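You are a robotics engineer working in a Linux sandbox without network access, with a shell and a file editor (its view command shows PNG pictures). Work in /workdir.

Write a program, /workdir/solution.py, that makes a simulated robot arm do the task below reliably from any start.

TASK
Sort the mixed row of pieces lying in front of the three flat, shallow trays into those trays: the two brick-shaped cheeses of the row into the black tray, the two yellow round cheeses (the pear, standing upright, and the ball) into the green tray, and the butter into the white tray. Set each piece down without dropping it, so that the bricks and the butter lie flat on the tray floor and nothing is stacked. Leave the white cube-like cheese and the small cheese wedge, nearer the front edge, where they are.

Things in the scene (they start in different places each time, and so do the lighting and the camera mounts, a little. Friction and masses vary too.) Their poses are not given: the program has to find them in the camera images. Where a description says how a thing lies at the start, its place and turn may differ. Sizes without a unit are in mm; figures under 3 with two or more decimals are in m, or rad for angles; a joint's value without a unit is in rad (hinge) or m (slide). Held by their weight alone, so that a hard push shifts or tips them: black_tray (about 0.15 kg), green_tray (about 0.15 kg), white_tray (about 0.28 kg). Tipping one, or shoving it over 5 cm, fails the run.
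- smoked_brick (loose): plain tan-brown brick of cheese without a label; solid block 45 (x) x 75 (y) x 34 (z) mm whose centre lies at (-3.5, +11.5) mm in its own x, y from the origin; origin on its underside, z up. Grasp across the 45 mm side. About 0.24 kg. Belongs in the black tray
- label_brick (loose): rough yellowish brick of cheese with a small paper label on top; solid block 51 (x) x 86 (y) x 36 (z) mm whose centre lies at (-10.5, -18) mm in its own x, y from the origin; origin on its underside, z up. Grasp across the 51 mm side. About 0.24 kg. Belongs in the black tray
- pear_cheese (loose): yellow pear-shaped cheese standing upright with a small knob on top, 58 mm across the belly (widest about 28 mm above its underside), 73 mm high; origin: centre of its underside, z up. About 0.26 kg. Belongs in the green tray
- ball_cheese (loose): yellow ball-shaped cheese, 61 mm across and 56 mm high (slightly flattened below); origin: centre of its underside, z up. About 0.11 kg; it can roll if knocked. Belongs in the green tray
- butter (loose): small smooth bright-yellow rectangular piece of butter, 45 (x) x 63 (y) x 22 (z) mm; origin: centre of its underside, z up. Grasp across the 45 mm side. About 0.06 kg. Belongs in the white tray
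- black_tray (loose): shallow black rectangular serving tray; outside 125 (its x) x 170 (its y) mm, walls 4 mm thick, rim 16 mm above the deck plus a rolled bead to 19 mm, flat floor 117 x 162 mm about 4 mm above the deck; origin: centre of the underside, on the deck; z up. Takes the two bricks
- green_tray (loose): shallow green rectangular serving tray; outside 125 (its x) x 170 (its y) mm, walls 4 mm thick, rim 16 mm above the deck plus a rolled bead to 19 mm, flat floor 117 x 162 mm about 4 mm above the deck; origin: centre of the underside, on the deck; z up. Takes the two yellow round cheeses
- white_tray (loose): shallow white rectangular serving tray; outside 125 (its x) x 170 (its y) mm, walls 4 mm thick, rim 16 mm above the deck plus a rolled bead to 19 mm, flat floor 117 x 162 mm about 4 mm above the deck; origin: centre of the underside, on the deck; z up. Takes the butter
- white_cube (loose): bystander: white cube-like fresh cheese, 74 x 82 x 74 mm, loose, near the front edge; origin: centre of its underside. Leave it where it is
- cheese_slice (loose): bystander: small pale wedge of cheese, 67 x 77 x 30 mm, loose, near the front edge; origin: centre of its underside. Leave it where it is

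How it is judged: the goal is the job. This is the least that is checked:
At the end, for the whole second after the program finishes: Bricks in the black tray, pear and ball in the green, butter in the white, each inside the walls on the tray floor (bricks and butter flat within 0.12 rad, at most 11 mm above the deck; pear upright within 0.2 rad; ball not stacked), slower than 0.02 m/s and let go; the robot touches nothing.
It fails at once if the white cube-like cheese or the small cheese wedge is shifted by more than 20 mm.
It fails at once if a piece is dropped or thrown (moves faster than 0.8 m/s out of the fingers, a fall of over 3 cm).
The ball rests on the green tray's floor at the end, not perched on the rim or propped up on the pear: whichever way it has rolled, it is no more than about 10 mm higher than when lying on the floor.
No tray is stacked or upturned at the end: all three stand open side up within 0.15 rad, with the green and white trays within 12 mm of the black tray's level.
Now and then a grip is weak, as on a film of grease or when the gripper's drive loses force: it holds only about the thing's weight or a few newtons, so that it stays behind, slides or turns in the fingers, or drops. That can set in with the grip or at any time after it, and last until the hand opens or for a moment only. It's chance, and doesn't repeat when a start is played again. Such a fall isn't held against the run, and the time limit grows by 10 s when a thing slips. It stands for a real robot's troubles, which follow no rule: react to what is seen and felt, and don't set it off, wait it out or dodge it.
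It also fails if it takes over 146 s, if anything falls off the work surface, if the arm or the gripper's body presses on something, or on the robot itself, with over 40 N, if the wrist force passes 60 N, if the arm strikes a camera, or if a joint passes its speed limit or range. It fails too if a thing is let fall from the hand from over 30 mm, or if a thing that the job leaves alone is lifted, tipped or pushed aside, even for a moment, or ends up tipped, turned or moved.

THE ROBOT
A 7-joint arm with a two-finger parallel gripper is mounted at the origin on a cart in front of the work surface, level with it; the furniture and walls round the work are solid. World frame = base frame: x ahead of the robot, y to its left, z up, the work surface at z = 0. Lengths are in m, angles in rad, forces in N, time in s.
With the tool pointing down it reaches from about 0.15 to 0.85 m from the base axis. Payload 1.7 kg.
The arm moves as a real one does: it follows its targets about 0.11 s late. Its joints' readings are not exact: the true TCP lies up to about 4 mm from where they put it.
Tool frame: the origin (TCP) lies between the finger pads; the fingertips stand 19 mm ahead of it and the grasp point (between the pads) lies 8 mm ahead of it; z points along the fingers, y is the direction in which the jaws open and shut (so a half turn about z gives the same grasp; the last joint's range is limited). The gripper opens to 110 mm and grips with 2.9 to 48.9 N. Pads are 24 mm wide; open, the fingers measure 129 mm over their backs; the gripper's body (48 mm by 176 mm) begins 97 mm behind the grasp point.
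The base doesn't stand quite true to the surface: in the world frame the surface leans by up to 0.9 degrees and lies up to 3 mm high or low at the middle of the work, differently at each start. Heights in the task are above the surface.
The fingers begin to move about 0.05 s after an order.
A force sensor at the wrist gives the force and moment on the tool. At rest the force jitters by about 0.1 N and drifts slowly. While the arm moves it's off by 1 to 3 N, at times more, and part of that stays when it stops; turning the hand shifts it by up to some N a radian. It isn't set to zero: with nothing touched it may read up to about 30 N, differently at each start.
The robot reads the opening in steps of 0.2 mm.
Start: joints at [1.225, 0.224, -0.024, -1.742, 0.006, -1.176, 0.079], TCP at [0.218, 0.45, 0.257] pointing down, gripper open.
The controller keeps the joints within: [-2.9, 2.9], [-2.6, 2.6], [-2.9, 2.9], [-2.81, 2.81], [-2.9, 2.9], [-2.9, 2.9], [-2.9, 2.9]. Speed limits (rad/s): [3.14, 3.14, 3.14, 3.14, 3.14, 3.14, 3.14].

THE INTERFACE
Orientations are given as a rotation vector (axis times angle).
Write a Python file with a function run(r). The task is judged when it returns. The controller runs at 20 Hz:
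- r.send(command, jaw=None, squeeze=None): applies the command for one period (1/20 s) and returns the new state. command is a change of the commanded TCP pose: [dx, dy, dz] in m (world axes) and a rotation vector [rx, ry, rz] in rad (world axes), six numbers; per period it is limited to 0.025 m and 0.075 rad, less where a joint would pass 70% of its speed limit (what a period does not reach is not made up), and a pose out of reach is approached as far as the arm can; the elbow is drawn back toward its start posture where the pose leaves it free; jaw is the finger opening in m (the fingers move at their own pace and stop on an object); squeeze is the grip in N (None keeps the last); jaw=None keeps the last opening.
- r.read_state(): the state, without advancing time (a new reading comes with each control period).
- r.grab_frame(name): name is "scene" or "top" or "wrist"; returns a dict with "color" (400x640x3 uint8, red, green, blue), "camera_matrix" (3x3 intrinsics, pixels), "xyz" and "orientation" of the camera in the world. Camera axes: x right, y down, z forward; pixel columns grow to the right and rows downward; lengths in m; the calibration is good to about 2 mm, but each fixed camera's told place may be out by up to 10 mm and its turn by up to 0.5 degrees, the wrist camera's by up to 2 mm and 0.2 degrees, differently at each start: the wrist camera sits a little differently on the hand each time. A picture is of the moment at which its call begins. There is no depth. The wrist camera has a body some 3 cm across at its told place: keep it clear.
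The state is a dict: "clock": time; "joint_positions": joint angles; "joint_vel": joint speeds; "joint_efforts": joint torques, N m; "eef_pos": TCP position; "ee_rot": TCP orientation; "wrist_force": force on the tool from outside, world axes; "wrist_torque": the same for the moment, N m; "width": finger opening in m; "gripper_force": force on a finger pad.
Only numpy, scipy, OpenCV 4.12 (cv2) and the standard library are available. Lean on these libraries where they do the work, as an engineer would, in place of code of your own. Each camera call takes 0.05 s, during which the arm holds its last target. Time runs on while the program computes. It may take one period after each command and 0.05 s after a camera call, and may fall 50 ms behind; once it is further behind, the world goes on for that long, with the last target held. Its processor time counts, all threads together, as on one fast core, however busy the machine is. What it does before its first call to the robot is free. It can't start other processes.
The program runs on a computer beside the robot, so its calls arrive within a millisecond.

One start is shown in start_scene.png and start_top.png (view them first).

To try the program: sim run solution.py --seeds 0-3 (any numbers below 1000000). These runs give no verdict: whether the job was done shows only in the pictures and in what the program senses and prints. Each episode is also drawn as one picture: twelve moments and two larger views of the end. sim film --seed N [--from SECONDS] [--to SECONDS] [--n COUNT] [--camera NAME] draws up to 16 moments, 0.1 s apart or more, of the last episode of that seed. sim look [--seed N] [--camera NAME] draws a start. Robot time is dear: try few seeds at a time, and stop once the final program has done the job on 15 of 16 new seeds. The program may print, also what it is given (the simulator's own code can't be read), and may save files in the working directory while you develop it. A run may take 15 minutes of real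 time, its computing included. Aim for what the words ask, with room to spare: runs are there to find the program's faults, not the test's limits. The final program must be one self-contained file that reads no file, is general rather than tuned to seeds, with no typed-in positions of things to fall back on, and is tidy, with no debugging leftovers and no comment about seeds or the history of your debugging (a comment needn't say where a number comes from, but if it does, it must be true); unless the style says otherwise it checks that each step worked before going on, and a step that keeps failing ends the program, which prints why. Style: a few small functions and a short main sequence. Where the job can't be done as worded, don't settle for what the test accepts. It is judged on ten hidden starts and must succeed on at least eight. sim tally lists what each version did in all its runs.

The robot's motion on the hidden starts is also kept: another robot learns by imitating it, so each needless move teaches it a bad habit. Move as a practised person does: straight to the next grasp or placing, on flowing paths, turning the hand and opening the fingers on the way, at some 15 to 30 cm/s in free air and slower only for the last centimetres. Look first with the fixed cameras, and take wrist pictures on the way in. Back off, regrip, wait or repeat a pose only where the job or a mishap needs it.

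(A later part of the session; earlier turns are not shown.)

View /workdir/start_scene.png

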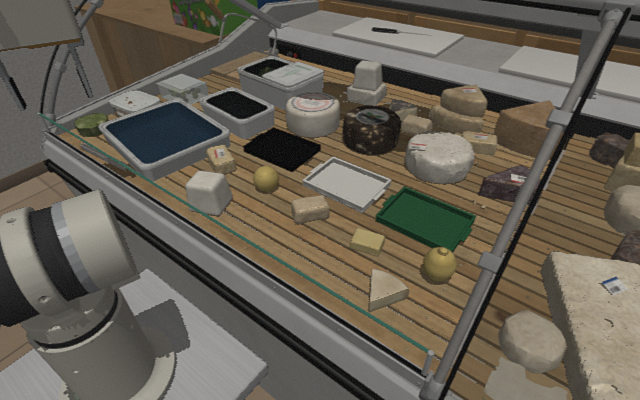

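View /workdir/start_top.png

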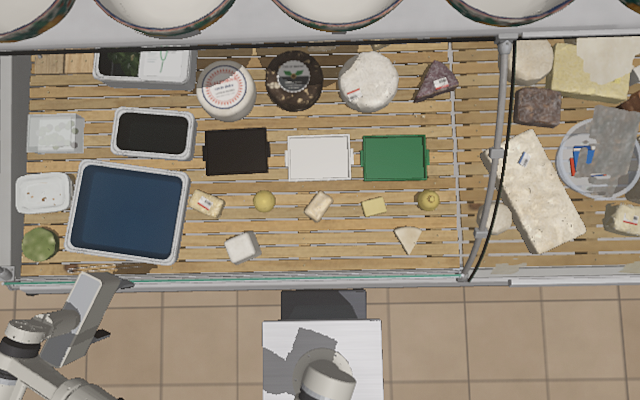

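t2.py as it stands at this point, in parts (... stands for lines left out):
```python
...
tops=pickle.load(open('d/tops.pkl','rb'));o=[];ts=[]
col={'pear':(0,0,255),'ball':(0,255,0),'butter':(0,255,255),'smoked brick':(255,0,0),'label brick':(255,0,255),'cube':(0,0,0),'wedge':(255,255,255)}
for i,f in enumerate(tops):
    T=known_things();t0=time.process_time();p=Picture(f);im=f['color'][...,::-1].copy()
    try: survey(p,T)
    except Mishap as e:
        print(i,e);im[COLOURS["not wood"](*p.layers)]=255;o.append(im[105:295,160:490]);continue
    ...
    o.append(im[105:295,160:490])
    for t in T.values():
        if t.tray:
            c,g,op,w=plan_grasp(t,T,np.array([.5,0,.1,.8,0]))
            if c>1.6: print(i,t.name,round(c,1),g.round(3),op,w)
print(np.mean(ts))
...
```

```bash
cd /workdir; cat > solution.py <<'E'
"""Sort a row of cheeses into three trays.

The top camera finds everything; wrist pictures taken on the move refine it by fitting the known
shapes to their outlines. A hand pose is (x, y, z, yaw, lean) of the grasp point: yaw is the heading
of the camera side of the hand, lean a turn about the jaw axis.
"""
import itertools
from dataclasses import dataclass, field

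import cv2
import numpy as np
from scipy.optimize import least_squares, linear_sum_assignment
from scipy.spatial.transform import Rotation as Rot

PERIOD = 0.05
SPEED, CREEP, TURN_RATE = 0.27, 0.028, 1.15
SQUEEZE = 18.0
GRASP_AHEAD, TIP_AHEAD, FINGER, FULL_OPENING = 0.008, 0.011, 0.0095, 0.11
TRAY_FLOOR, TRAY_INSIDE = 0.004, np.array([0.162, 0.117])
VIEW_HEIGHT, SEARCH_HEIGHT, HEADROOM, SAFE_GAP, RELEASE_GAP = 0.095, 0.15, 0.022, 0.005, 0.004
MAX_LEAN, UPRIGHT = 0.9, 0.35
TRIES = 5
UP = np.array([0, 0, 1.0, 0, 0])

WORK_AREA = np.array([[0.28, -0.365, 0], [0.70, -0.365, 0], [0.70, 0.36, 0], [0.28, 0.36, 0]])
# Fixed furniture to keep the hand away from: a line and a berth around it.
FURNITURE = [
    ([[0.25, -0.379, 0.02], [0.30, -0.379, 0.105], [0.364, -0.379, 0.18], [0.44, -0.379, 0.255],
      [0.526, -0.379, 0.318], [0.62, -0.379, 0.37], [0.72, -0.379, 0.41]], 0.02),     # curved post
    ([[0.72, -0.38, 0.41], [0.72, 0.4, 0.41]], 0.025),                                # upper shelf
    ([[0.263, -0.36, 0.08], [0.263, 0.4, 0.08]], 0.01),                               # glass lip
    ([[0.72, -0.2, 0.10], [0.72, 0.3, 0.10]], 0.01),                                  # display behind the trays
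    ([[0.32, 0.38, 0.055], [0.55, 0.347, 0.055], [0.70, 0.347, 0.055]], 0.004)]       # tubs on the left
# Centres and half sizes of the gripper's body, the camera, the neck and the wrist, from the grasp point.
HAND_BOXES = [[0, 0, 0.137, 0.024, 0.088, 0.04], [0.056, 0.009, 0.168, 0.033, 0.017, 0.017],
              [0, 0, 0.24, 0.023, 0.023, 0.065], [0, 0, 0.34, 0.045, 0.045, 0.04]]
# Colour tests on log(red / green), log(green / blue) and brightness, each 1 for the deck's wood.
COLOURS = {
    "green": lambda warm, yellow, light: ((warm < -0.8) | (warm < 0.1) & (light < 0.9)) & (yellow > 0.55),
    "black": lambda warm, yellow, light: (light < 0.65) & (yellow < 0.78) & ((warm > -0.8) | (light < 0.2)),
    "white": lambda warm, yellow, light: (light > 0.4) & (yellow < 0.42) & (warm > -0.8),
    "not wood": lambda warm, yellow, light: (
        (warm < 0.76) | (warm > 1.6) | (yellow < 0.74) | (yellow > 1.1) & (warm < 0.74 * yellow) | (yellow > 1.4)),
    "cheese": lambda warm, yellow, light: (
        COLOURS["not wood"](warm, yellow, light) & ~COLOURS["green"](warm, yellow, light)
        & (light > 0.3) & (yellow > 0.2)),
}


class Mishap(Exception):
    """A step did not work."""


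# ---------------------------------------------------------------- shapes

@dataclass(eq=False)
class Thing:
    """A known convex shape, long side along its x. Its pose is x, y, z of its middle, yaw, pitch, roll."""
    name: str
    size: np.ndarray
    points: np.ndarray          # the visible hull, about the middle
    colour: str = "cheese"
    yellow: float = 0.0         # usual yellowness, as in COLOURS
    tray: "Thing" = None        # where it belongs
    is_round: bool = False
    pose: np.ndarray = None
    state: str = "lying"        # lying, held, placed, sorted or lost
    seen_close: bool = False
    mishaps: int = 0
    views: list = field(default_factory=list)

    def cloud(self, pose=None, points=None):
        pose = self.pose if pose is None else pose
        return (self.points if points is None else points) @ rotation(*pose[3:]).T + pose[:3]

    def local(self, points):
        return (points - self.pose[:3]) @ rotation(*self.pose[3:])

    def up(self):
        return rotation(*self.pose[3:])[:, 2]

    def edge(self):
        """Points on the parts that a hand coming from above could meet."""
        if self.is_round:
            return self.cloud()[::2]
        ring = np.array([[1, 1, 1], [1, -1, 1], [-1, -1, 1], [-1, 1, 1], [1, 1, 1]])
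        return self.cloud(points=np.r_[along(ring * self.size / 2), along(ring * (self.size / 2 - [0.005, 0.005, 0]))])


def rotation(yaw, pitch=0.0, roll=0.0):
    return Rot.from_euler("ZYX", [yaw, pitch, roll]).as_matrix()


def wrap(angle, period=2 * np.pi):
    return (angle + period / 2) % period - period / 2


def along(line, spacing=0.008):
    line = np.array(line)
    return np.vstack([np.linspace(a, b, 2 + int(np.linalg.norm((b - a)[:3]) / spacing)) for a, b in zip(line, line[1:])])


def sphere(radius, count, height=0.0):
    z, turn = np.linspace(-1, 1, count), 2.39996 * np.arange(count)
    return radius * np.c_[np.sqrt(1 - z * z) * np.cos(turn), np.sqrt(1 - z * z) * np.sin(turn), z] + [0, 0, height]


def box(size, rounding=0.0):
    signs = np.array(list(itertools.product((-1, 1), repeat=3)))
    ways = np.array(list(itertools.product((0.0, 1.0), repeat=3)))[1:]
    ways /= np.linalg.norm(ways, axis=1, keepdims=True)
    return np.unique((signs[:, None] * (np.array(size) / 2 - rounding + rounding * ways)).reshape(-1, 3), axis=0)


class World:
    """The trays, the pieces and the bystanders."""

    def __init__(self):
        def thing(name, millimetres, points, **traits):
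            return Thing(name, np.array(millimetres) / 1000, points / 1000, **traits)

        self.trays = black, green, white = [
            thing(colour + " tray", (171, 126, 19), box((171, 126, 19)), colour=colour) for colour in ("black", "green", "white")]
        pear = np.r_[sphere(29, 300), sphere(21, 100, 14), sphere(7, 40, 38)]
        self.pieces = [
            thing("smoked brick", (75, 45, 34), box((78, 50, 37), 8), tray=black, yellow=0.45),
            thing("label brick", (86, 51, 36), box((89, 53, 40), 8), tray=black, yellow=0.55),
            thing("butter", (63, 45, 22), box((63, 44, 23), 4), tray=white, yellow=0.95),
            thing("pear", (58, 58, 73), pear, tray=green, yellow=1.5, is_round=True),
            thing("ball", (61, 61, 56), sphere(30.7, 300) * [1, 1, 0.94], tray=green, yellow=1.5, is_round=True)]
        self.cheeses = self.pieces + [thing("cube", (82, 74, 74), box((82, 74, 74), 10), yellow=0.1),
                                      thing("wedge", (77, 67, 30), box((77, 67, 30), 15), yellow=0.4)]
        self.furniture = np.vstack([np.pad(along(line), ((0, 0), (0, 1)), constant_values=berth) for line, berth in FURNITURE])

    def others(self, but):
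        return [t for t in self.cheeses if t is not but and t.state != "lost"]

    def obstacles(self, but=None):
        """Points (x, y, z, berth) on the furniture and on all things but one."""
        return np.r_[self.furniture, np.pad(np.vstack([t.edge() for t in self.trays + self.others(but)]), ((0, 0), (0, 1)))]

    def ground(self, piece, pose):
        """Height of what a piece at a pose rests on. The trays seen from close by give the deck's level."""
        levels = sorted((t.pose[1], t.pose[2] - t.size[2] / 2) for t in self.trays if t.seen_close) or [(0, 0)]
        deck = np.clip(np.interp(pose[1], *np.transpose(levels)), -0.008, 0.008)
        for tray in self.trays:
            beyond = (np.abs(tray.local(piece.cloud(pose))[:, :2]) - TRAY_INSIDE / 2).max(1)
            if beyond.min() < 0:
                propped = beyond.max() > 0.012 and not piece.is_round
                return deck + (tray.size[2] / 2 if propped else TRAY_FLOOR)
        return deck

    def resting(self, piece, pose):
        return pose + np.r_[UP, 0] * (self.ground(piece, pose) - piece.cloud(pose)[:, 2].min())


# ---------------------------------------------------------------- seeing

def disk(diameter):
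    return cv2.getStructuringElement(cv2.MORPH_ELLIPSE, (int(diameter) | 1,) * 2)


class Picture:
    """A camera frame, with its colours measured against the wood of the deck."""

    def __init__(self, frame, pieces=()):
        self.origin = np.array(frame["xyz"])
        self.matrix = frame["camera_matrix"] @ Rot.from_rotvec(frame["orientation"]).as_matrix().T
        self.focal = frame["camera_matrix"][0, 0]
        red, green, blue = cv2.split(cv2.GaussianBlur(frame["color"].astype(np.float32), (5, 5), 0.75) + 4)
        self.layers = np.array([cv2.log(red / green), cv2.log(green / blue), green])
        self.hidden = np.pad(np.zeros(np.subtract(green.shape, 8), np.uint8), 4, constant_values=1)
        deck = self.paint([WORK_AREA]) > self.paint([piece.cloud() for piece in pieces], 8)
        wood = self.layers[:, ::3, ::3][:, deck[::3, ::3]]
        wood = wood[:, (wood[0] > 0.05) & (wood[1] > 0.2) & (wood[2] > 45)]
        if wood.shape[1] < 200:
            raise Mishap("the deck is not in the picture")
        _, yellow, light = np.median(wood, axis=1)
        wood = wood[:, np.abs(wood[1] / yellow - 1) < 0.2]
        # Shade and over-exposure change the wood's warmth, so it is taken as a function of brightness.
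        cuts = (wood.shape[1] * np.array([0.05, 0.15, 0.4, 0.7, 0.86, 0.95])).astype(int)
        warm, _, level = np.transpose([np.median(band, axis=1) for band in np.split(wood[:, wood[2].argsort()], cuts, 1)])
        self.layers[0] /= np.interp(np.arange(260), level, warm).astype(np.float32)[green.astype(np.intp)]
        self.layers[1:] /= np.float32([yellow, light])[:, None, None]

    def project(self, points):
        p = (points - self.origin) @ self.matrix.T
        return p[:, :2] / np.maximum(p[:, 2:], 0.01)

    def rays(self, pixels):
        rays = np.c_[pixels, np.ones(len(pixels))] @ np.linalg.inv(self.matrix).T
        return rays / np.linalg.norm(rays, axis=1, keepdims=True)

    def pixels(self, length, place):
        return length * self.focal / np.linalg.norm(place[:3] - self.origin)

    def paint(self, clouds, rim=0):
        """Mask of the convex bodies spanned by the clouds, grown by rim pixels."""
        canvas = np.zeros_like(self.hidden)
        for cloud in clouds:
            hull = cv2.convexHull(self.project(cloud).round().astype(np.int32))
            cv2.fillConvexPoly(cv2.polylines(canvas, [hull], True, 1, 2 * int(rim) + 1), hull, 1)
        return canvas

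    def blobs(self, colour, region, grain):
        """Outlines of the patches of a colour in a region that are thicker than grain pixels, largest first."""
        x, y, w, h = cv2.boundingRect(region)
        if min(w, h) < grain:
            return []
        mask = COLOURS[colour](*self.layers[:, y:y + h, x:x + w]).astype(np.uint8) & region[y:y + h, x:x + w]
        cores = cv2.morphologyEx(mask, cv2.MORPH_OPEN, disk(max(5, grain / 3)))
        loops, tree = cv2.findContours(cores, cv2.RETR_CCOMP, cv2.CHAIN_APPROX_SIMPLE)
        cv2.fillPoly(mask, [c for i, c in enumerate(loops) if tree[0, i, 3] >= 0 and cv2.contourArea(c) < 6 * grain ** 2], 1)
        mask = cv2.morphologyEx(mask, cv2.MORPH_OPEN, disk(grain), borderValue=0)
        loops = cv2.findContours(mask, cv2.RETR_EXTERNAL, cv2.CHAIN_APPROX_NONE, offset=(x, y))[0]
        return [c[:, 0] for c in sorted(loops, key=cv2.contourArea, reverse=True)]

    def traits(self, blob, grain=5):
        """A blob's yellowness, and the strength and place of thin reddish marks, as of the string on the pear."""
        x, y, w, h = cv2.boundingRect(blob)
        warm, yellow, _ = self.layers[:, y:y + h, x:x + w]
        inside = cv2.fillConvexPoly(np.zeros((h, w), np.uint8), cv2.convexHull(blob - np.int32([x, y])), 1)
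        inside = cv2.erode(inside > self.hidden[y:y + h, x:x + w] and inside or inside, disk(5), borderValue=0) > 0 if False else cv2.erode(inside & ~self.hidden[y:y + h, x:x + w], disk(5), borderValue=0) > 0
        marks = cv2.morphologyEx(warm, cv2.MORPH_TOPHAT, disk(grain))[inside]
        strength = np.percentile(marks, 96)
        return np.median(yellow[inside]), strength, np.argwhere(inside)[marks >= strength, ::-1] + [x, y]

    def rough_pose(self, blob, height):
        rays = self.rays(blob)
        spots = self.origin + rays * (height - self.origin[2]) / rays[:, 2:]
        (x, y), (a, b), turn = cv2.minAreaRect(spots[:, :2].astype(np.float32))
        return np.array([x, y, height, np.radians(turn + (90 if b > a else 0)), 0, 0])


def outside(flat, outline):
    """Signed pixel distances of an outline from the convex hull of some image points."""
    hull = flat[cv2.convexHull(flat.astype(np.float32), returnPoints=False)[:, 0]]
    edges = np.roll(hull, -1, 0) - hull
    normals = edges[:, ::-1] * [1, -1] / (np.linalg.norm(edges, axis=1, keepdims=True) + 1e-9)
    return (outline @ normals.T - (hull * normals).sum(1)).max(1) + 0.5


def fit(thing, start, free, views):
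    """The pose that best explains (picture, outline) views, varying the free coordinates; and its misfit."""
    units = np.diag([0.01, 0.01, 0.007, 0.3, 0.15, 0.15])[free]
    views = [(picture, outline[::len(outline) // 60 + 1]) for picture, outline in views]

    def errors(step, keep=1):
        cloud = thing.cloud(start + step @ units)
        return np.concatenate([outside(picture.project(cloud), outline) for picture, outline in views] + [step]) * keep

    rough = least_squares(errors, np.zeros(len(free)), loss="soft_l1", ftol=1e-2, max_nfev=10)
    keep = np.r_[np.abs(rough.fun[:-len(free)]) < 2.5, np.ones(len(free))]
    step = least_squares(errors, rough.x, args=(keep,), method="lm", ftol=1e-2, max_nfev=15).x
    return start + step @ units, np.minimum(np.abs(errors(step)), 5).mean()


def survey(picture, world):
    """Find the trays, the pieces and the bystanders in the top camera's picture."""
    for tray in world.trays:
        blobs = picture.blobs(tray.colour, picture.paint([WORK_AREA]), 11)
        if not blobs:
            raise Mishap(f"the {tray.name} is not to be seen")
        tray.pose = fit(tray, picture.rough_pose(blobs[0], tray.size[2] / 2), [0, 1, 3], [(picture, blobs[0])])[0]
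    front = picture.paint([np.minimum(WORK_AREA, [min(t.pose[0] for t in world.trays), 1, 1])])
    blobs = picture.blobs("not wood", front & ~picture.paint([t.cloud() for t in world.trays], 1), 9)[:10]
    if len(blobs) < len(world.cheeses):
        raise Mishap("some of the cheeses are not to be seen")
    poses = [[picture.rough_pose(blob, -t.points[:, 2].min()) for blob in blobs] for t in world.cheeses]
    cost = np.zeros((len(world.cheeses), len(blobs)))
    for j, blob in enumerate(blobs):
        yellow, marks, _ = picture.traits(blob)
        for i, thing in enumerate(world.cheeses):
            cost[i, j] = (np.abs(outside(picture.project(thing.cloud(poses[i][j])), blob)).mean()
                          + 3 * abs(yellow - thing.yellow) + {"pear": -5, "ball": 5}.get(thing.name, 0) * min(marks, 0.3)
                          + (0 if thing.tray else 20 * poses[i][j][0]))      # bystanders stand nearer the front
    for thing, starts, j in zip(world.cheeses, poses, linear_sum_assignment(cost)[1]):
        thing.pose = fit(thing, starts[j], [0, 1, 3], [(picture, blobs[j])])[0]


def outlines(picture, thing, world, region):
    """For each patch of a thing's colour in a region: the patch, and the part of its outline that is really seen."""
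    nearer = [t for t in world.others(thing) if thing.state != "held" or t.is_round == thing.is_round]
    region = region & ~picture.paint([t.cloud() for t in nearer], 2) & ~picture.hidden
    inner = cv2.erode(region, disk(7))
    for blob in picture.blobs(thing.colour, region, max(7, picture.pixels(0.013, thing.pose))):
        outline = blob[inner[blob[:, 1], blob[:, 0]] > 0]
        if thing.tray and len(outline):         # labels and highlights bite into a piece's outline
            outline = outline[outside(blob.astype(float), outline) > -1.5]
        if len(outline) > picture.pixels(0.02 + 0.45 * thing.size[:2].sum(), thing.pose):
            yield blob, outline


def nearby_outline(picture, thing, world, reach):
    return next(outlines(picture, thing, world, picture.paint([thing.cloud()], picture.pixels(reach, thing.pose))), (None, None))


def pear_axis(picture, blob, pose):
    """Direction from the pear's middle to the string round its neck, or None if that is not seen."""
    _, strength, marks = picture.traits(blob, picture.pixels(0.007, pose))
    if strength < 0.15:
        return None
    ray, to_middle = picture.rays([np.median(marks, axis=0)])[0], pose[:3] - picture.origin
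    aside = ray * (ray @ to_middle) - to_middle
    axis = aside - ray * np.sqrt(max(0.036 ** 2 - aside @ aside, 0))
    print("     pear axis", round(strength, 2), (axis / np.linalg.norm(axis)).round(2))  #DEV
    return axis / np.linalg.norm(axis)


def fit_lying(picture, piece, world, blob, outline, pose):
    """Pose and misfit of a piece that rests near a pose."""
    free = [0, 1] if piece.is_round else [0, 1, 3]
    pose, error = fit(piece, world.resting(piece, pose), free, [(picture, outline)])
    axis = pear_axis(picture, blob, pose) if piece.name == "pear" and piece.state != "lying" else None
    if axis is not None:
        tilt = np.arccos(axis[2])
        pose[3:] = np.arctan2(axis[1], axis[0]), tilt if tilt > UPRIGHT else 0, 0
        pose, error = fit(piece, world.resting(piece, pose), free, [(picture, outline)])
    return pose, error


def refine(picture, thing, world):
    """Improve a resting thing's pose from a wrist picture; tell whether it was seen where expected."""
    blob, outline = nearby_outline(picture, thing, world, 0.014 if thing.seen_close else 0.025)
    if blob is None:
        return False
    views = thing.views[-3:] + [(picture, outline)]
    pose, error = fit_lying(picture, thing, world, blob, outline, thing.pose) if thing.tray else fit(thing, thing.pose, [0, 1, 2, 3], views)
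    print("   refine", thing.name, thing.state, len(outline), (pose[:3] * 1000).round(1), pose[3:].round(2), round(error, 2))  #DEV
    if error > 2.2:
        return False
    if not thing.seen_close:        # the top camera's error is shared by all that only it has seen
        for other in world.trays + world.cheeses:
            if other is not thing and not other.seen_close:
                other.pose[:2] += pose[:2] - thing.pose[:2]
    thing.pose, thing.views, thing.seen_close = pose, views, True
    return True


def search(picture, piece, world):
    """Look for a piece that may lie anywhere and any way up; tell whether it was found."""
    found = []
    for blob, outline in itertools.islice(outlines(picture, piece, world, picture.paint([WORK_AREA], 15)), 4):
        off_colour = abs(picture.traits(blob)[0] - piece.yellow)
        rough = picture.rough_pose(blob, piece.size[2] / 2)
        for roll in (0,) if piece.is_round else (0, np.pi / 2):
            pose, error = fit_lying(picture, piece, world, blob, outline, rough + [0, 0, 0, 0, 0, roll])
            print("   search", piece.name, len(outline), (pose[:3] * 1000).round(1), pose[3:].round(2), round(error, 2), round(off_colour, 2))  #DEV
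            if error < 3 and off_colour < 0.3 * piece.yellow + 0.15:
                found.append((error + off_colour + 0.3 * roll + 3 * np.linalg.norm(pose[:2] - piece.pose[:2]), pose))
    if found:
        piece.pose = min(found, key=lambda option: option[0])[1]
    return bool(found)


def shift_in_hand(picture, piece, world, hand):
    """Update a held piece's pose if it has clearly slid or turned between the pads."""
    blob, outline = nearby_outline(picture, piece, world, 0.016)
    if blob is None:
        return False
    about_jaws = 4 if abs(np.cos(piece.pose[3] - hand[3])) > 0.7 else 5
    pose, error = fit(piece, piece.pose, [2] if piece.is_round else [2, about_jaws], [(picture, outline)])
    axis = pear_axis(picture, blob, pose) if piece.name == "pear" else None
    if axis is not None:
        pose[3:] = hand[3], np.arctan2(axis @ rotation(hand[3])[:, 0], axis[2]), 0
    slid, turned = piece.pose[2] - pose[2], np.arccos(min(1, rotation(*pose[3:])[:, 2] @ piece.up()))
    print("   inhand", len(outline), "slid", round(slid * 1000, 1), "turned", round(turned, 2), round(error, 2))  #DEV
    if error > 2.5 or (slid < 0.008 and turned < UPRIGHT):
        return False
    piece.pose = np.r_[pose[:2], pose[2] + min(slid, 0), pose[3:]]
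    return True


def is_sorted(piece):
    inside = np.abs(piece.tray.local(piece.cloud())[:, :2]) < TRAY_INSIDE / 2 + 0.003
    return inside.all() and piece.up()[2] > np.cos(UPRIGHT)


# ---------------------------------------------------------------- planning

def finger_boxes(opening, carriage=0.04):
    fingers = [[0, side * (opening + FINGER) / 2, 0.046 - TIP_AHEAD, 0.012, FINGER / 2, 0.046] for side in (-1, 1)]
    return fingers + [[0, 0, 0.088, 0.015, opening / 2 + carriage, 0.01]]


def intrusion(pose, opening, points):
    """How much nearer than SAFE_GAP the hand at a pose comes to the points."""
    points = points[np.linalg.norm(points[:, :2] - pose[:2], axis=1) < 0.13 + 0.4 * abs(pose[4])]
    boxes = np.array(HAND_BOXES + finger_boxes(opening))
    beyond = np.abs(((points[:, :3] - pose[:3]) @ rotation(*pose[3:]))[:, None] - boxes[:, :3]) - boxes[:, 3:]
    gaps = np.linalg.norm(np.maximum(beyond, 0), axis=2) + np.minimum(beyond.max(2), 0) - points[:, 3:]
    return SAFE_GAP - gaps.min(initial=SAFE_GAP)


def cheapest(options, points):
    """Of (cost, hand pose, opening, ...) options, the best once crowding is counted."""
    best = (np.inf,)
    for cost, pose, opening, *rest in sorted(options, key=lambda option: option[0]):
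        turn = pose[3] - np.arctan2(pose[1], pose[0])
        # Keep within the last joint's range, and the tool out of line with the forearm.
        if cost < best[0] and abs(turn) < 2.6 and pose[4] * np.cos(turn) > -0.55:
            cost += 700 * max(intrusion(pose + UP * rise, opening, points) for rise in (0, 0.025, 0.05))
            best = min(best, (cost, pose, opening, *rest), key=lambda option: option[0])
    if best[0] > 18:
        raise Mishap("there is no room for the hand")
    return best


def grasp_ways(piece, hand):
    """(yaw, lean, cost) of the ways to hold a piece so that it can be set down upright."""
    up = piece.up()
    tilt = np.arccos(min(1, up[2]))
    if tilt > UPRIGHT:          # toppled: the turn that rights it is shared between pick and place
        return [(wrap(np.arctan2(way * up[1], way * up[0])), way * lean, 3 * max(lean, tilt - lean))
                for way in (1, -1) for lean in np.arange(0, MAX_LEAN + 0.01, 0.15)]
    if piece.is_round:
        sides = [(hand[3] + turn, 0) for turn in np.arange(-3, 3.01, 0.2)]
    else:                       # across the long side only if the short side is out of reach
        sides = [(wrap(piece.pose[3] + k * np.pi / 2), 6 * (k % 2)) for k in range(4)]
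    return [(yaw, lean, cost + 6 * abs(lean)) for yaw, cost in sides for lean in (0, 0.2, -0.2, 0.35, -0.35)]


def plan_grasp(piece, world, hand):
    """Cost, hand pose, opening and expected width of the best grasp on a piece."""
    tips = piece.cloud()[:, 2].min() + (0.015 if piece.is_round else 0.009)
    axes, options = rotation(*piece.pose[3:]), []
    for yaw, lean, cost in grasp_ways(piece, hand):
        width = piece.size[np.abs([-np.sin(yaw), np.cos(yaw), 0] @ axes[:, :2]).argmax()]
        height = tips + TIP_AHEAD * np.cos(lean) + 0.012 * abs(np.sin(lean))
        cost += 0.5 * abs(yaw - hand[3]) + 0.2 * abs(yaw - 0.5)
        for gap, higher, extra in ((0.011, 0, 0), (0.006, 0, 0.8), (0.008, min(0.015, piece.size[2] - 0.015), 4)):
            options.append((cost + extra, np.r_[piece.pose[:2], height + higher, yaw, lean], width + 2 * gap, width))
    return cheapest(options, world.obstacles(piece))


def slot(piece, world):
    """Where the middle of a piece should come to rest in its tray."""
    tray, sideways = piece.tray, 0.0
    for mate in (t for t in world.pieces if t is not piece and t.tray is tray):
        own, other = tray.local(piece.pose[:3]), tray.local(mate.pose[:3])
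        side = -np.sign(other[0]) if (abs(other[:2]) < TRAY_INSIDE / 2).all() else np.sign(own[0] - other[0])
        sideways = side * (0.039 if piece.is_round else 0.059 - piece.size[1] / 2)
    return tray.cloud(points=np.array([sideways, 0, TRAY_FLOOR - tray.size[2] / 2 - piece.points[:, 2].min()]))


def plan_place(piece, world, hand, opening):
    """The hand pose that sets the held piece upright in its slot."""
    spot, held = slot(piece, world), (piece.pose[:3] - hand[:3]) @ rotation(*hand[3:])
    up = piece.up() @ rotation(hand[3])
    lean = np.clip(hand[4] - np.arctan2(up[0], up[2]), -MAX_LEAN, MAX_LEAN)
    if "brick" in piece.name:       # the bricks lie across the tray
        yaws = wrap(hand[3] - piece.pose[3] + piece.tray.pose[3] + np.array([np.pi, -np.pi]) / 2)
    else:
        yaws = hand[3] + np.arange(-4, 4.01, 0.2)
    options = [(abs(yaw - hand[3]), np.r_[spot - rotation(yaw, lean) @ held, yaw, lean], opening) for yaw in yaws]
    return cheapest(options, world.obstacles(piece))[1]


def moves_along(corners, creep=0.0):
    """Per-period moves along the corners, rounded off; the last `creep` of the way down is slow."""
    corners = corners[:-1] + [corners[-1] + UP * creep, corners[-1]]
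    moves = [np.zeros(5)]
    for i, leg in enumerate(np.diff(corners, axis=0)):
        speed = CREEP if i == len(corners) - 2 else SPEED if leg[:2].any() else 0.75 * SPEED
        count = int(np.ceil(max(np.linalg.norm(leg[:3]) / speed, np.linalg.norm(leg[3:]) / TURN_RATE) / PERIOD))
        moves += [leg / max(count, 1)] * count
    window = np.hanning(12)[1:-1] / np.hanning(12).sum()
    return np.transpose([np.convolve(axis, window) for axis in np.transpose(moves)])[1:]


def route(start, goal, world, opening, load=None, least_height=0.0):
    """Corners of a way up, over or past whatever is in between, and down to the goal."""
    points = world.obstacles(load)
    points = points[points[:, 2] < 0.095, :3]
    body = np.array([[0.012, opening / 2 + FINGER, -TIP_AHEAD - 0.005 * abs(start[4])]])
    if load:
        body = np.r_[body, (load.cloud() - start[:3]) @ rotation(start[3])]
    reach, choices = np.abs(body[:, :2]).max(0) + 0.016, []
    for swerve in ((0, 0), (0.04, 0), (-0.04, 0), (0, 0.04), (0, 0.08)):
        corners = [start.copy(), (start + goal) / 2 + np.r_[swerve, 0, 0, 0], goal.copy()]
        top = max(points[(np.abs((points - pose[:3]) @ rotation(pose[3])[:, :2]) < reach).all(1), 2].max(initial=0)
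                  for pose in along(corners, 0.025))
        height = max(top + HEADROOM - body[:, 2].min(), least_height, goal[2] + 0.02)
        for corner, start_share in zip(corners, (1, 0.5, 0)):
            corner[2] = height + start_share * max(start[2] - height, 0)
        crowding = max(intrusion(pose, opening, world.furniture) for pose in along(corners, 0.03))
        choices.append((height + 0.5 * np.hypot(*swerve) + 20 * crowding, corners))
        if height < max(0.08, least_height + 0.025) and not crowding:
            break
    print("   route", [round(float(c[0]), 3) for c in choices])  #DEV
    return [start] + min(choices, key=lambda choice: choice[0])[1] + [goal]


def next_piece(world, hand):
    """A piece in trouble, else the first uncrowded one in the order with the least empty travel."""
    todo = [p for p in world.pieces if p.state in ("lying", "lost", "held")]
    urgent = [p for p in todo if p.state != "lying" or p.mishaps]
    if urgent or not todo:
        return min(urgent, key=lambda p: p.state, default=None)
    ends = {p: slot(p, world)[:2] for p in todo}
    order = min(itertools.permutations(todo), key=lambda order: sum(
        np.linalg.norm(p.pose[:2] - last) for p, last in zip(order, [hand[:2]] + [ends[q] for q in order])))
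    gaps = {p: min((np.linalg.norm(p.pose[:2] - q.pose[:2]) for q in todo if q.is_round and not p.is_round), default=1) for p in order}
    return next((p for p in order if gaps[p] > 0.085), order[0])


# ---------------------------------------------------------------- moving

class Arm:
    """The robot, commanded in hand poses. It keeps the pose of a held piece up to date."""

    def __init__(self, robot):
        self.robot, self.state = robot, robot.read_state()
        self.pose = self.measured()
        self.forces = [self.state["wrist_force"]]
        self.load, self.grip_width = None, 0.0

    def measured(self):
        turn = Rot.from_rotvec(self.state["ee_rot"]) * Rot.from_euler("x", np.pi)
        return np.r_[self.state["eef_pos"] - turn.apply([0, 0, GRASP_AHEAD]), turn.as_euler("ZYX")[:2]]

    def step(self, move=np.zeros(5), jaw=None):
        before, after, hand = rotation(*self.pose[3:]), rotation(*(self.pose + move)[3:]), self.measured()
        command = np.r_[move[:3] + GRASP_AHEAD * (after - before)[:, 2], Rot.from_matrix(after @ before.T).as_rotvec()]
        self.state = self.robot.send(command, jaw=jaw, squeeze=SQUEEZE)
        self.pose = self.pose + move
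        self.forces = self.forces[-19:] + [self.state["wrist_force"]]
        if self.load:
            now, pose = self.measured(), self.load.pose
            turn = rotation(*now[3:]) @ rotation(*hand[3:]).T
            angles = Rot.from_matrix(turn @ rotation(*pose[3:])).as_euler("ZYX")
            self.load.pose = np.r_[now[:3] + turn @ (pose[:3] - hand[:3]), angles]

    def follow(self, moves, looks=(), look=None, jaw=None):
        """Make the moves; returns False if a contact stops them. With each distance in looks left to go, look()
        is called and may return a new goal to blend in. The fingers go to jaw once they are out in the open."""
        start, looks = self.pose, sorted(looks, reverse=True)
        while len(moves):
            left = np.linalg.norm(moves[:, :3], axis=1).sum()
            try:
                if self.load and self.state["width"] < self.grip_width - 0.012:
                    raise Mishap("it slipped out of the fingers")
                if looks and left < looks[0]:
                    looks = [distance for distance in looks if distance < left - 0.025]
                    moves = self.redirect(moves, look(not looks))
            except Mishap:
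                for move, share in zip(moves, (0.7, 0.4, 0.15)):
                    self.step(move * share)
                raise
            move, moves = moves[0], moves[1:]
            self.step(move, jaw if np.linalg.norm(self.measured()[:3] - start[:3]) > 0.04 or start[2] > 0.08 else None)
            push, speed = self.forces[-1] - np.median(self.forces, axis=0), np.linalg.norm(move[:3]) / PERIOD
            if -push @ move[:3] / PERIOD > speed * (3 if move[2] < 0 and speed < 2 * CREEP else 9):
                self.step(np.r_[np.clip(self.measured()[:3] - self.pose[:3], -0.014, 0.014), 0, 0])
                return False
        return True

    def redirect(self, moves, goal):
        if goal is None:
            return moves
        change = goal - self.pose - moves.sum(0)
        blend = np.hanning(int(8 + 20 * np.abs(change[3:]).max()))[1:-1]
        moves = np.pad(moves, ((0, max(0, len(blend) - len(moves))), (0, 0)))
        moves[:len(blend)] += np.outer(blend / blend.sum(), change)
        return moves

    def set_jaw(self, opening):
        """Move the fingers, wait until they rest and return their opening."""
        widths = []
        while len(widths) < 4 or (np.ptp(widths[-2:]) > 0.0012 and len(widths) < 30):
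            self.step(jaw=opening)
            widths.append(self.state["width"])
        return widths[-1]

    def picture(self, world):
        """A wrist picture in which the fingers are marked as hiding the scene."""
        hand, boxes = self.measured(), np.array(finger_boxes(self.state["width"], 0.1))
        picture = Picture(self.robot.grab_frame("wrist"), world.pieces)
        picture.hidden |= picture.paint([(box(2 * b[3:]) + b[:3]) @ rotation(*hand[3:]).T + hand[:3] for b in boxes], 4)
        picture.hidden[picture.hidden[:, 320].argmin() + picture.hidden[4:, 320].argmax():] = 1
        return picture


# ---------------------------------------------------------------- the job

def check_placed(picture, world):
    """Confirm that the piece just let go stands properly in its tray."""
    for piece in (p for p in world.pieces if p.state == "placed"):
        piece.state = "sorted" if refine(picture, piece, world) and is_sorted(piece) else "lost"
        print("  check", piece.name, piece.state)  #DEV


def pick(arm, piece, world):
    """Go to a piece, looking on the way in, and grip it."""
    cost, goal, opening, width = plan_grasp(piece, world, arm.pose)
    print("  grasp", goal.round(3), round(opening, 3), round(cost, 2))  #DEV
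    piece.pose = world.resting(piece, piece.pose)
    offset, sightings = goal[:4] - piece.pose[:4], []
    nearest_tray = min(world.trays, key=lambda tray: abs(tray.pose[1] - piece.pose[1]))

    def look(last):
        picture = arm.picture(world)
        check_placed(picture, world)
        refine(picture, nearest_tray, world)
        sightings.append(refine(picture, piece, world))
        if last and not any(sightings) and abs(goal[4]) < 0.4:
            raise Mishap("it is not where it was seen before")
        return np.r_[piece.pose[:4] + offset, goal[4]]

    corners = route(arm.pose, goal, world, opening, least_height=VIEW_HEIGHT)
    moves = moves_along(corners, 0.02 if piece.mishaps else 0.003)
    descent, length = corners[-2][2] - goal[2], np.linalg.norm(moves[:, :3], axis=1).sum()
    looks = [descent + 0.06, descent - 0.005] + [length - 0.07 if arm.pose[2] < 0.08 else descent + 0.12]
    if not arm.follow(moves, looks, look, opening):
        if arm.pose[2] > piece.pose[2] + offset[2] + 0.006:
            raise Mishap("the hand met something on the way to it")
        arm.step(UP * 0.003)
    gripped = arm.set_jaw(0.0)
    print("  gripped", round(gripped, 4), round(arm.state["gripper_force"], 1), arm.state["clock"])  #DEV
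    if abs(gripped - width) > 0.008:
        raise Mishap(f"the fingers closed to {gripped * 1000:.0f} mm, not {width * 1000:.0f} mm")
    hand = arm.measured()
    jaws = rotation(hand[3])[:, 1]          # closing centres the piece and squares it up
    piece.pose[:3] -= jaws * (jaws @ (piece.pose[:3] - hand[:3]))
    piece.pose[3] += wrap(hand[3] - piece.pose[3], np.pi / 2)
    arm.load, arm.grip_width, piece.state = piece, gripped, "held"


def place(arm, piece, world):
    """Carry the held piece to its slot, lower it until it touches, and let go."""
    tray, opening = piece.tray, max(arm.grip_width, piece.size[1]) + 2 * RELEASE_GAP
    goal = plan_place(piece, world, arm.measured(), opening)
    print("  place", goal.round(3))  #DEV
    offset, spare = goal[:4] - tray.pose[:4], UP * 0.016

    def look(last):
        picture = arm.picture(world)
        if shift_in_hand(picture, piece, world, arm.measured()):
            raise Mishap("it shifted in the fingers")
        refine(picture, tray, world)
        return np.r_[tray.pose[:4] + offset, goal[4]] - spare

    corners = route(arm.pose, goal, world, arm.grip_width, load=piece)
    moves = moves_along(corners[:-1] + [goal - spare], spare[2] + 0.007)
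    descent = corners[-2][2] - goal[2] + spare[2]
    touched = not arm.follow(moves, [descent + 0.075, descent + 0.005], look)
    miss = arm.measured()[:3] - tray.pose[:3] - offset[:3]
    print("  touched", touched, (1000 * miss).round(1), arm.state["clock"])  #DEV
    if not touched or np.hypot(*miss[:2]) > 0.008 or miss[2] > 0.022:
        raise Mishap("it did not come down on the tray's floor")
    arm.load, piece.state = None, "placed"
    arm.set_jaw(opening)


def withdraw(arm, world):
    """Lift the hand clear of the last piece and check that piece."""
    arm.follow(moves_along([arm.pose, arm.pose + UP * 0.075]))
    check_placed(arm.picture(world), world)


def recover(arm, piece, world):
    """After a mishap, keep a piece that is still well held; otherwise free the hand and give the piece up as lost."""
    width = arm.set_jaw(None)
    arm.pose = arm.measured()
    for tray in world.trays:
        tray.views = []
    if arm.load and width > arm.grip_width - 0.012:
        return
    if arm.load and width > 0.006 and arm.state["gripper_force"] > 1:      # it dangles from the fingertips
        arm.follow(moves_along([arm.pose, arm.pose - UP * (arm.pose[2] - 0.01)], arm.pose[2] - 0.01))
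    if arm.state["gripper_force"] > 1:
        arm.set_jaw(min(width + 0.016, FULL_OPENING))
    arm.load, piece.state = None, "lost"


def look_from_above(arm, world, spot):
    goal = np.r_[np.clip(spot[:2], [0.33, -0.26], [0.6, 0.3]), SEARCH_HEIGHT, np.clip(arm.pose[3], -1.2, 1.9), 0]
    if not arm.follow(moves_along(route(arm.pose, goal, world, 0.08, least_height=0.1)[:-2] + [goal]), jaw=FULL_OPENING):
        raise Mishap("the hand met something while looking for it")
    return arm.picture(world)


def find(arm, piece, world):
    """Find a lost piece: from above where it was last, or else with the top camera and the arm out of the way."""
    picture = look_from_above(arm, world, piece.pose)
    check_placed(picture, world)
    if not search(picture, piece, world):
        aside = np.r_[0.25, 0.33, 0.22, arm.pose[3].clip(0, 1.6), 0]
        arm.follow(moves_along([arm.pose, aside]))
        if not (search(Picture(arm.robot.grab_frame("top")), piece, world)
                and search(picture := look_from_above(arm, world, piece.pose), piece, world)):
            raise Mishap("it is not to be seen")
    for tray in world.trays:
        refine(picture, tray, world)
    in_its_slot = is_sorted(piece) and np.linalg.norm((piece.pose[:3] - slot(piece, world))[:2]) < 0.012
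    piece.state = "sorted" if in_its_slot else "lying"


def sort_piece(arm, piece, world):
    if piece.state == "lost":
        find(arm, piece, world)
    if piece.state == "lying":
        pick(arm, piece, world)
    if piece.state == "held":
        place(arm, piece, world)
        if all(p.state in ("placed", "sorted") for p in world.pieces):
            withdraw(arm, world)


def run(r):
    cv2.setNumThreads(1)
    arm, world = Arm(r), WORLD
    try:
        survey(Picture(r.grab_frame("top")), world)
    except Mishap as why:
        return print(f"Stopped: {why}.")
    while piece := next_piece(world, arm.pose):
        print(piece.name, piece.state, piece.pose.round(3), arm.state["clock"])  #DEV
        try:
            sort_piece(arm, piece, world)
        except Mishap as why:
            piece.mishaps += 1
            print(f"{piece.name}: {why}.")
            if piece.mishaps == TRIES:
                return print(f"Stopped: the {piece.name} failed {TRIES} times.")
            recover(arm, piece, world)
    print("All five pieces are in their trays.")
E
python3 - <<'E'
s=open('solution.py').read()
s=s.replace("cv2.erode(inside > self.hidden[y:y + h, x:x + w] and inside or inside, disk(5), borderValue=0) > 0 if False else ","")
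s=s.replace("    arm, world = Arm(r), WORLD","    world = World()\n    arm = Arm(r)")
s=s.replace("        picture.hidden[picture.hidden[:, 320].argmin() + picture.hidden[4:, 320].argmax():] = 1\n","")
s=s.replace("np.array(finger_boxes(self.state[\"width\"], 0.1))","np.array(finger_boxes(self.state[\"width\"], 0.1) + HAND_BOXES[:1])")
s=s.replace("< 6 * grain ** 2","< grain ** 2 * (6 if grain > 11 else 1)")
open('solution.py','w').write(s)
s=open('t2.py').read()
s=s.replace("T=known_things()","W=World();T={t.name:t for t in W.trays+W.cheeses}").replace("survey(p,T)","survey(p,W)").replace("plan_grasp(t,T,","plan_grasp(t,W,")
open('t2.py','w').write(s)
E
python3 t2.py && python3 mk.py && sim run dev.py --seeds 3-4
```

```text
12 butter 7.4 [ 0.455 -0.325  0.022  1.07   0.2  ] 0.08499999999999999 0.063
15 label brick 2.9 [ 0.483 -0.122  0.02   1.408  0.   ] 0.063 0.051
0.1430771540624999
seed 3: ran (28.08 s, 0.13 s of it while the program computed)
  peaks (forces smoothed over 0.04 s; joint_speed as a share of its limit): {'wrist_N': 19.26, 'joint_speed': 0.44}
  printed:
    butter lying [0.46  0.282 0.012 1.705 0.    0.   ] 0.0
      grasp [0.46  0.282 0.02  1.705 0.   ] 0.067 0.53
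       route [0.113]
       refine white tray lying 278 [593.2 212.9  11.7] [1.57 0.   0.  ] 0.77
       refine butter lying 106 [464.2 296.1  13.7] [1.76 0.   0.  ] 0.57
       refine white tray lying 245 [593.2 212.1  11.7] [1.57 0.   0.  ] 0.86
       refine butter lying 91 [463.4 295.   13.7] [1.72 0.   0.  ] 0.59
       refine white tray lying 187 [593.5 211.6  11.5] [1.57 0.   0.  ] 1.09
       refine butter lying 209 [464.1 294.7  13.5] [1.74 0.   0.  ] 0.46
      gripped 0.0449 18.0 2.9333
      place [ 5.930e-01  2.120e-01  2.700e-02  1.742e+00 -1.000e-03]
       route [0.063]
       inhand 114 slid -4.3 turned 0.16 1.12
       refine white tray lying 233 [594.2 210.9  10.6] [1.57 0.   0.  ] 1.31
       inhand 117 slid -0.7 turned 0.17 0.78
       refine white tray lying 382 [592.8 211.2  12.7] [1.57 0.   0.  ] 1.48
      touched True [-0.   0.8  0.5] 4.6833
    ball lying [0.467 0.151 0.029 3.093 0.    0.   ] 4.8833
      grasp [0.467 0.151 0.026 1.746 0.   ] 0.083 0.25
       route [0.095]
       refine butter placed 250 [593.2 211.4  18.7] [ 1.74 -0.   -0.  ] 0.48
      check butter sorted
       refine white tray lying 426 [592.9 211.1  12.5] [1.57 0.   0.  ] 1.51
       refine ball lying 166 [469.2 149.9  31.9] [3.09 0.   0.  ] 0.59
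       refine white tray lying 562 [592.8 211.1  12.5] [1.57 0.   0.  ] 1.45
       refine ball lying 113 [468.5 149.3  31.8] [3.09 0.   0.  ] 0.39
       refine white tray lying 646 [592.9 211.3  12.3] [1.57 0.   0.  ] 1.28
       refine ball lying 176 [465.9 148.7  31.6] [3.09 0.   0.  ] 0.59
      gripped 0.0581 18.0 7.2333
      place [ 6.220e-01 -1.820e-01  2.800e-02  1.746e+00 -1.000e-03]
       route [0.119, 0.139, 0.139, 0.139, 0.159]
      touched True [-0.1  0.5  4. ] 10.2333
    smoked brick lying [ 0.47  -0.148  0.018  1.294  0.     0.   ] 10.4833
      grasp [ 0.47  -0.148  0.02   1.294  0.   ] 0.067 0.38
       route [0.099]
       refine ball placed 218 [ 622.2 -182.8   35.6] [-2.97  0.   -0.  ] 1.31
      check ball sorted
       refine green tray lying 275 [ 614.7 -224.2   11. ] [1.51 0.   0.  ] 1.41
       refine smoked brick lying 283 [ 467.8 -150.8   20.2] [1.37 0.   0.  ] 0.95
       refine green tray lying 362 [ 614.7 -224.2   11.5] [1.51 0.   0.  ] 1.29
       refine smoked brick lying 260 [ 466.8 -150.2   20.6] [1.38 0.   0.  ] 0.95
       refine green tray lying 303 [ 614.8 -224.2   11.8] [1.52 0.   0.  ] 1.35
       refine smoked brick lying 224 [ 465.4 -149.9   20.9] [1.33 0.   0.  ] 1.16
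      gripped 0.046 17.8 12.8833
      place [ 0.595  0.037  0.022  0.008 -0.001]
       route [0.086, 0.081]
       inhand 140 slid 7.6 turned 0.18 1.37
       refine black tray lying 539 [595.3  -1.6   9.6] [1.58 0.   0.  ] 1.3
       inhand 139 slid 7.0 turned 0.18 1.32
       refine black tray lying 587 [595.7  -1.9   9.6] [1.59 0.   0.  ] 1.52
      touched True [-0.1  0.2  5.1] 15.1333
    pear lying [ 0.463 -0.005  0.029  2.39   0.     0.   ] 15.3333
      grasp [ 0.463 -0.005  0.026  0.016  0.   ] 0.08 0.1
       route [0.107]
       refine smoked brick placed 295 [595.1  35.3  23.1] [ 0.03  0.   -0.  ] 0.76
      check smoked brick sorted
       refine black tray lying 483 [595.8  -2.1   9.9] [1.59 0.   0.  ] 1.55
       refine black tray lying 662 [595.9  -2.1   9.8] [1.58 0.   0.  ] 1.54
       refine black tray lying 505 [596.1  -2.3   9.7] [1.58 0.   0.  ] 1.52
       refine pear lying 197 [463.   -6.4  29.2] [2.39 0.   0.  ] 0.77
      gripped 0.0558 18.0 17.7833
      place [ 0.613 -0.263  0.032  0.816 -0.   ]
       route [0.112, 0.132, 0.127, 0.132, 0.152]
       refine green tray lying 432 [ 615.6 -224.3   11.4] [1.52 0.   0.  ] 1.69
       refine green tray lying 392 [ 616.6 -224.5   10.2] [1.52 0.   0.  ] 1.6
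      touched True [ 0.4 -0.   1.1] 20.5833
    label brick lying [ 0.487 -0.278  0.02   1.085  0.     0.   ] 20.8333
      grasp [ 0.487 -0.278  0.02   1.085  0.   ] 0.073 0.25
       route [0.113]
         pear axis 0.32 [-0.05  0.05  1.  ]
       refine pear placed 217 [ 614.7 -263.9   33.7] [2.35 0.   0.  ] 0.52
      check pear sorted
       refine green tray lying 436 [ 616.9 -224.6   10.1] [1.52 0.   0.  ] 1.36
       refine green tray lying 582 [ 616.8 -224.5   10.6] [1.52 0.   0.  ] 1.23
       refine green tray lying 518 [ 616.5 -224.4    9.9] [1.52 0.   0.  ] 1.1
       refine label brick lying 242 [ 488.1 -276.5   20.4] [1.08 0.   0.  ] 0.88
      gripped 0.0512 17.9 23.2333
      place [ 0.597 -0.036  0.024  0.013 -0.001]
       route [0.102, 0.126, 0.101, 0.106, 0.121]
       inhand 160 slid 5.6 turned 0.05 1.37
       refine black tray lying 502 [596.1  -2.4   9.6] [1.58 0.   0.  ] 1.47
       inhand 166 slid 5.0 turned 0.06 1.25
       refine black tray lying 555 [596.   -2.4   9.4] [1.58 0.   0.  ] 1.38
      touched True [ 0.1 -0.1  3.3] 25.5833
       refine label brick placed 307 [595.9 -36.8  24. ] [ 0.04 -0.   -0.  ] 1.08
      check label brick sorted
    All five pieces are in their trays.
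    rec 78169
seed 4: ran (33.86 s, 0.06 s of it while the program computed)
  peaks (forces smoothed over 0.04 s; joint_speed as a share of its limit): {'wrist_N': 17.92, 'joint_speed': 0.42}
  printed:
    ball lying [0.442 0.287 0.029 1.78  0.    0.   ] 0.0
      grasp [0.442 0.287 0.026 1.12  0.   ] 0.083 0.12
       route [0.113]
       refine green tray lying 318 [608.  223.6   7. ] [1.55 0.   0.  ] 1.2
       refine ball lying 166 [452.8 287.9  26.4] [1.78 0.   0.  ] 0.38
       refine green tray lying 452 [608.  223.1   6.9] [1.56 0.   0.  ] 1.25
       refine ball lying 136 [452.8 287.8  26.2] [1.78 0.   0.  ] 0.34
       refine green tray lying 585 [607.4 223.2   7.5] [1.56 0.   0.  ] 1.29
       refine ball lying 198 [452.1 287.3  26.8] [1.78 0.   0.  ] 0.5
      gripped 0.0579 18.0 2.8083
      place [ 6.08e-01  2.62e-01  2.80e-02  1.12e+00 -1.00e-03]
       route [0.065]
       refine green tray lying 445 [607.2 222.9   7.7] [1.56 0.   0.  ] 1.29
       refine green tray lying 373 [606.3 222.8   8.8] [1.56 0.   0.  ] 1.33
      touched True [ 0.4  1.  -0.8] 4.6583
    pear lying [0.451 0.142 0.029 3.124 0.    0.   ] 4.9083
      grasp [0.451 0.142 0.026 1.123 0.   ] 0.08 0.12
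       route [0.107]
       refine ball placed 219 [607.  262.9  32.1] [ 1.12 -0.    0.  ] 0.73
      check ball sorted
       refine green tray lying 276 [605.9 222.6   9.3] [1.56 0.   0.  ] 1.31
       refine green tray lying 619 [605.1 222.8  10.5] [1.55 0.   0.  ] 1.34
       refine green tray lying 458 [605.3 222.9  10.3] [1.55 0.   0.  ] 1.35
       refine pear lying 199 [451.  138.1  29.8] [3.12 0.   0.  ] 1.28
      gripped 0.0558 18.0 7.5583
      place [ 0.605  0.184  0.033  1.122 -0.002]
       route [0.094, 0.114, 0.114, 0.114, 0.145]
       refine green tray lying 480 [605.3 223.1  10.3] [1.55 0.   0.  ] 1.27
       refine green tray lying 521 [605.1 223.4  10.6] [1.55 0.   0.  ] 1.06
      touched True [ 0.5  0.3 -1.5] 9.6583
    butter lying [0.423 0.029 0.012 0.387 0.    0.   ] 9.9083
      grasp [0.423 0.029 0.02  0.387 0.   ] 0.067 0.39
       route [0.11]
         pear axis 0.18 [0.03 0.11 0.99]
       refine pear placed 213 [605.9 185.1  34.1] [1.29 0.   0.  ] 0.63
      check pear sorted
       refine black tray lying 572 [634.5 -19.2   2.2] [1.63 0.   0.  ] 2.47
       refine butter lying 77 [425.6  29.6  12.6] [0.39 0.   0.  ] 0.44
       refine black tray lying 359 [638.3 -14.3  10.4] [1.62 0.   0.  ] 1.67
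       refine butter lying 216 [425.9  29.6  12.4] [0.38 0.   0.  ] 0.49
      gripped 0.0451 18.0 12.7083
      place [ 0.601 -0.233  0.023  0.383 -0.001]
       route [0.079]
       refine white tray lying 561 [ 596.2 -232.3   11.9] [1.58 0.   0.  ] 1.23
       inhand 113 slid -3.6 turned 0.13 0.56
       refine white tray lying 508 [ 596.1 -231.7   12.6] [1.57 0.   0.  ] 1.35
      touched True [ 0.8  0.2 -2.4] 15.3583
    smoked brick lying [ 0.472 -0.289  0.018  1.866  0.     0.   ] 15.5583
      grasp [ 0.472 -0.289  0.02   1.866  0.   ] 0.067 1.01
       route [0.095]
       refine butter placed 248 [ 597.1 -231.5   18.7] [ 0.4 -0.   0. ] 0.65
      check butter sorted
       refine white tray lying 485 [ 596.1 -231.7   12.5] [1.57 0.   0.  ] 1.31
       refine white tray lying 613 [ 595.8 -231.2   13.2] [1.57 0.   0.  ] 1.69
       refine white tray lying 605 [ 595.3 -230.7   11. ] [1.57 0.   0.  ] 2.16
       refine smoked brick lying 238 [ 468.1 -288.6   20. ] [1.87 0.   0.  ] 0.83
      gripped 0.0456 18.0 18.6583
      place [ 0.641 -0.051  0.023  0.052 -0.001]
       route [0.077]
    smoked brick: it slipped out of the fingers.
    smoked brick lost [ 0.48  -0.274  0.077  1.759  0.002 -0.   ] 19.5583
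       route [0.17, 0.19, 0.19, 0.19, 0.21]
       search smoked brick 222 [ 469. -288.   20.] [1.87 0.   0.  ] 0.71 0.11
       search smoked brick 222 [ 467.8 -284.3   26.5] [1.9  0.   1.57] 3.5 0.11
       refine black tray lying 274 [643.3  -1.1 -16.3] [1.67 0.   0.  ] 2.94
       refine white tray lying 507 [ 593.1 -229.3   10.6] [1.58 0.   0.  ] 0.84
      grasp [ 0.469 -0.288  0.021  1.871  0.   ] 0.067 0.33
       route [0.095]
       refine white tray lying 499 [ 593.1 -229.3   10.7] [1.58 0.   0.  ] 0.79
       refine smoked brick lying 223 [ 469.  -288.2   19.7] [1.87 0.   0.  ] 0.85
       refine white tray lying 527 [ 592.8 -229.6   10.8] [1.58 0.   0.  ] 0.91
       refine smoked brick lying 271 [ 468.1 -288.5   19.8] [1.87 0.   0.  ] 0.9
      gripped 0.0456 18.0 22.9083
      place [ 0.641 -0.051  0.024  0.052 -0.002]
       route [0.08, 0.092]
       inhand 139 slid 3.1 turned 0.08 1.3
       refine black tray lying 462 [631.8 -12.8   9.2] [1.64 0.   0.  ] 1.21
       inhand 143 slid 2.2 turned 0.02 1.17
       refine black tray lying 571 [632.  -13.3   9.5] [1.64 0.   0.  ] 1.66
      touched True [ 0.1 -0.4 -0.3] 25.8083
    label brick lying [ 0.457 -0.119  0.02   2.027  0.     0.   ] 26.0083
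      grasp [ 0.457 -0.119  0.02  -1.115  0.   ] 0.073 0.91
       route [0.095]
       refine smoked brick placed 284 [635.1 -49.8  22.8] [ 0.06 -0.    0.  ] 0.88
      check smoked brick sorted
       refine black tray lying 506 [632.3 -13.8   9.5] [1.64 0.   0.  ] 1.95
       refine black tray lying 588 [632.4 -14.3   9.2] [1.64 0.   0.  ] 1.92
       refine label brick lying 92 [ 460.3 -121.4   20.5] [2.02 0.   0.  ] 0.83
       refine black tray lying 542 [632.8 -14.7   9.2] [1.65 0.   0.  ] 1.84
       refine label brick lying 275 [ 458.6 -122.3   20.5] [2.01 0.   0.  ] 0.82
      gripped 0.0512 17.9 28.9583
      place [ 0.63   0.019  0.022  0.075 -0.002]
       route [0.081, 0.101, 0.101, 0.101, 0.121]
       inhand 151 slid 28.1 turned 0.08 3.83
       refine black tray lying 578 [633.  -15.2   9.1] [1.65 0.   0.  ] 1.65
       inhand 143 slid 1.6 turned 0.25 2.7
       refine black tray lying 558 [633.1 -15.1   8.9] [1.65 0.   0.  ] 1.62
      touched True [-0.4 -0.2 -0.8] 31.4583
       refine label brick placed 281 [631.6  19.   23.7] [-3.03  0.    0.  ] 1.71
      check label brick sorted
    All five pieces are in their trays.
    rec 82820
seed 3 drawn, picture: /workdir/pics/film_13_3.png
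seed 4 drawn, picture: /workdir/pics/film_13_4.png
2 run
```

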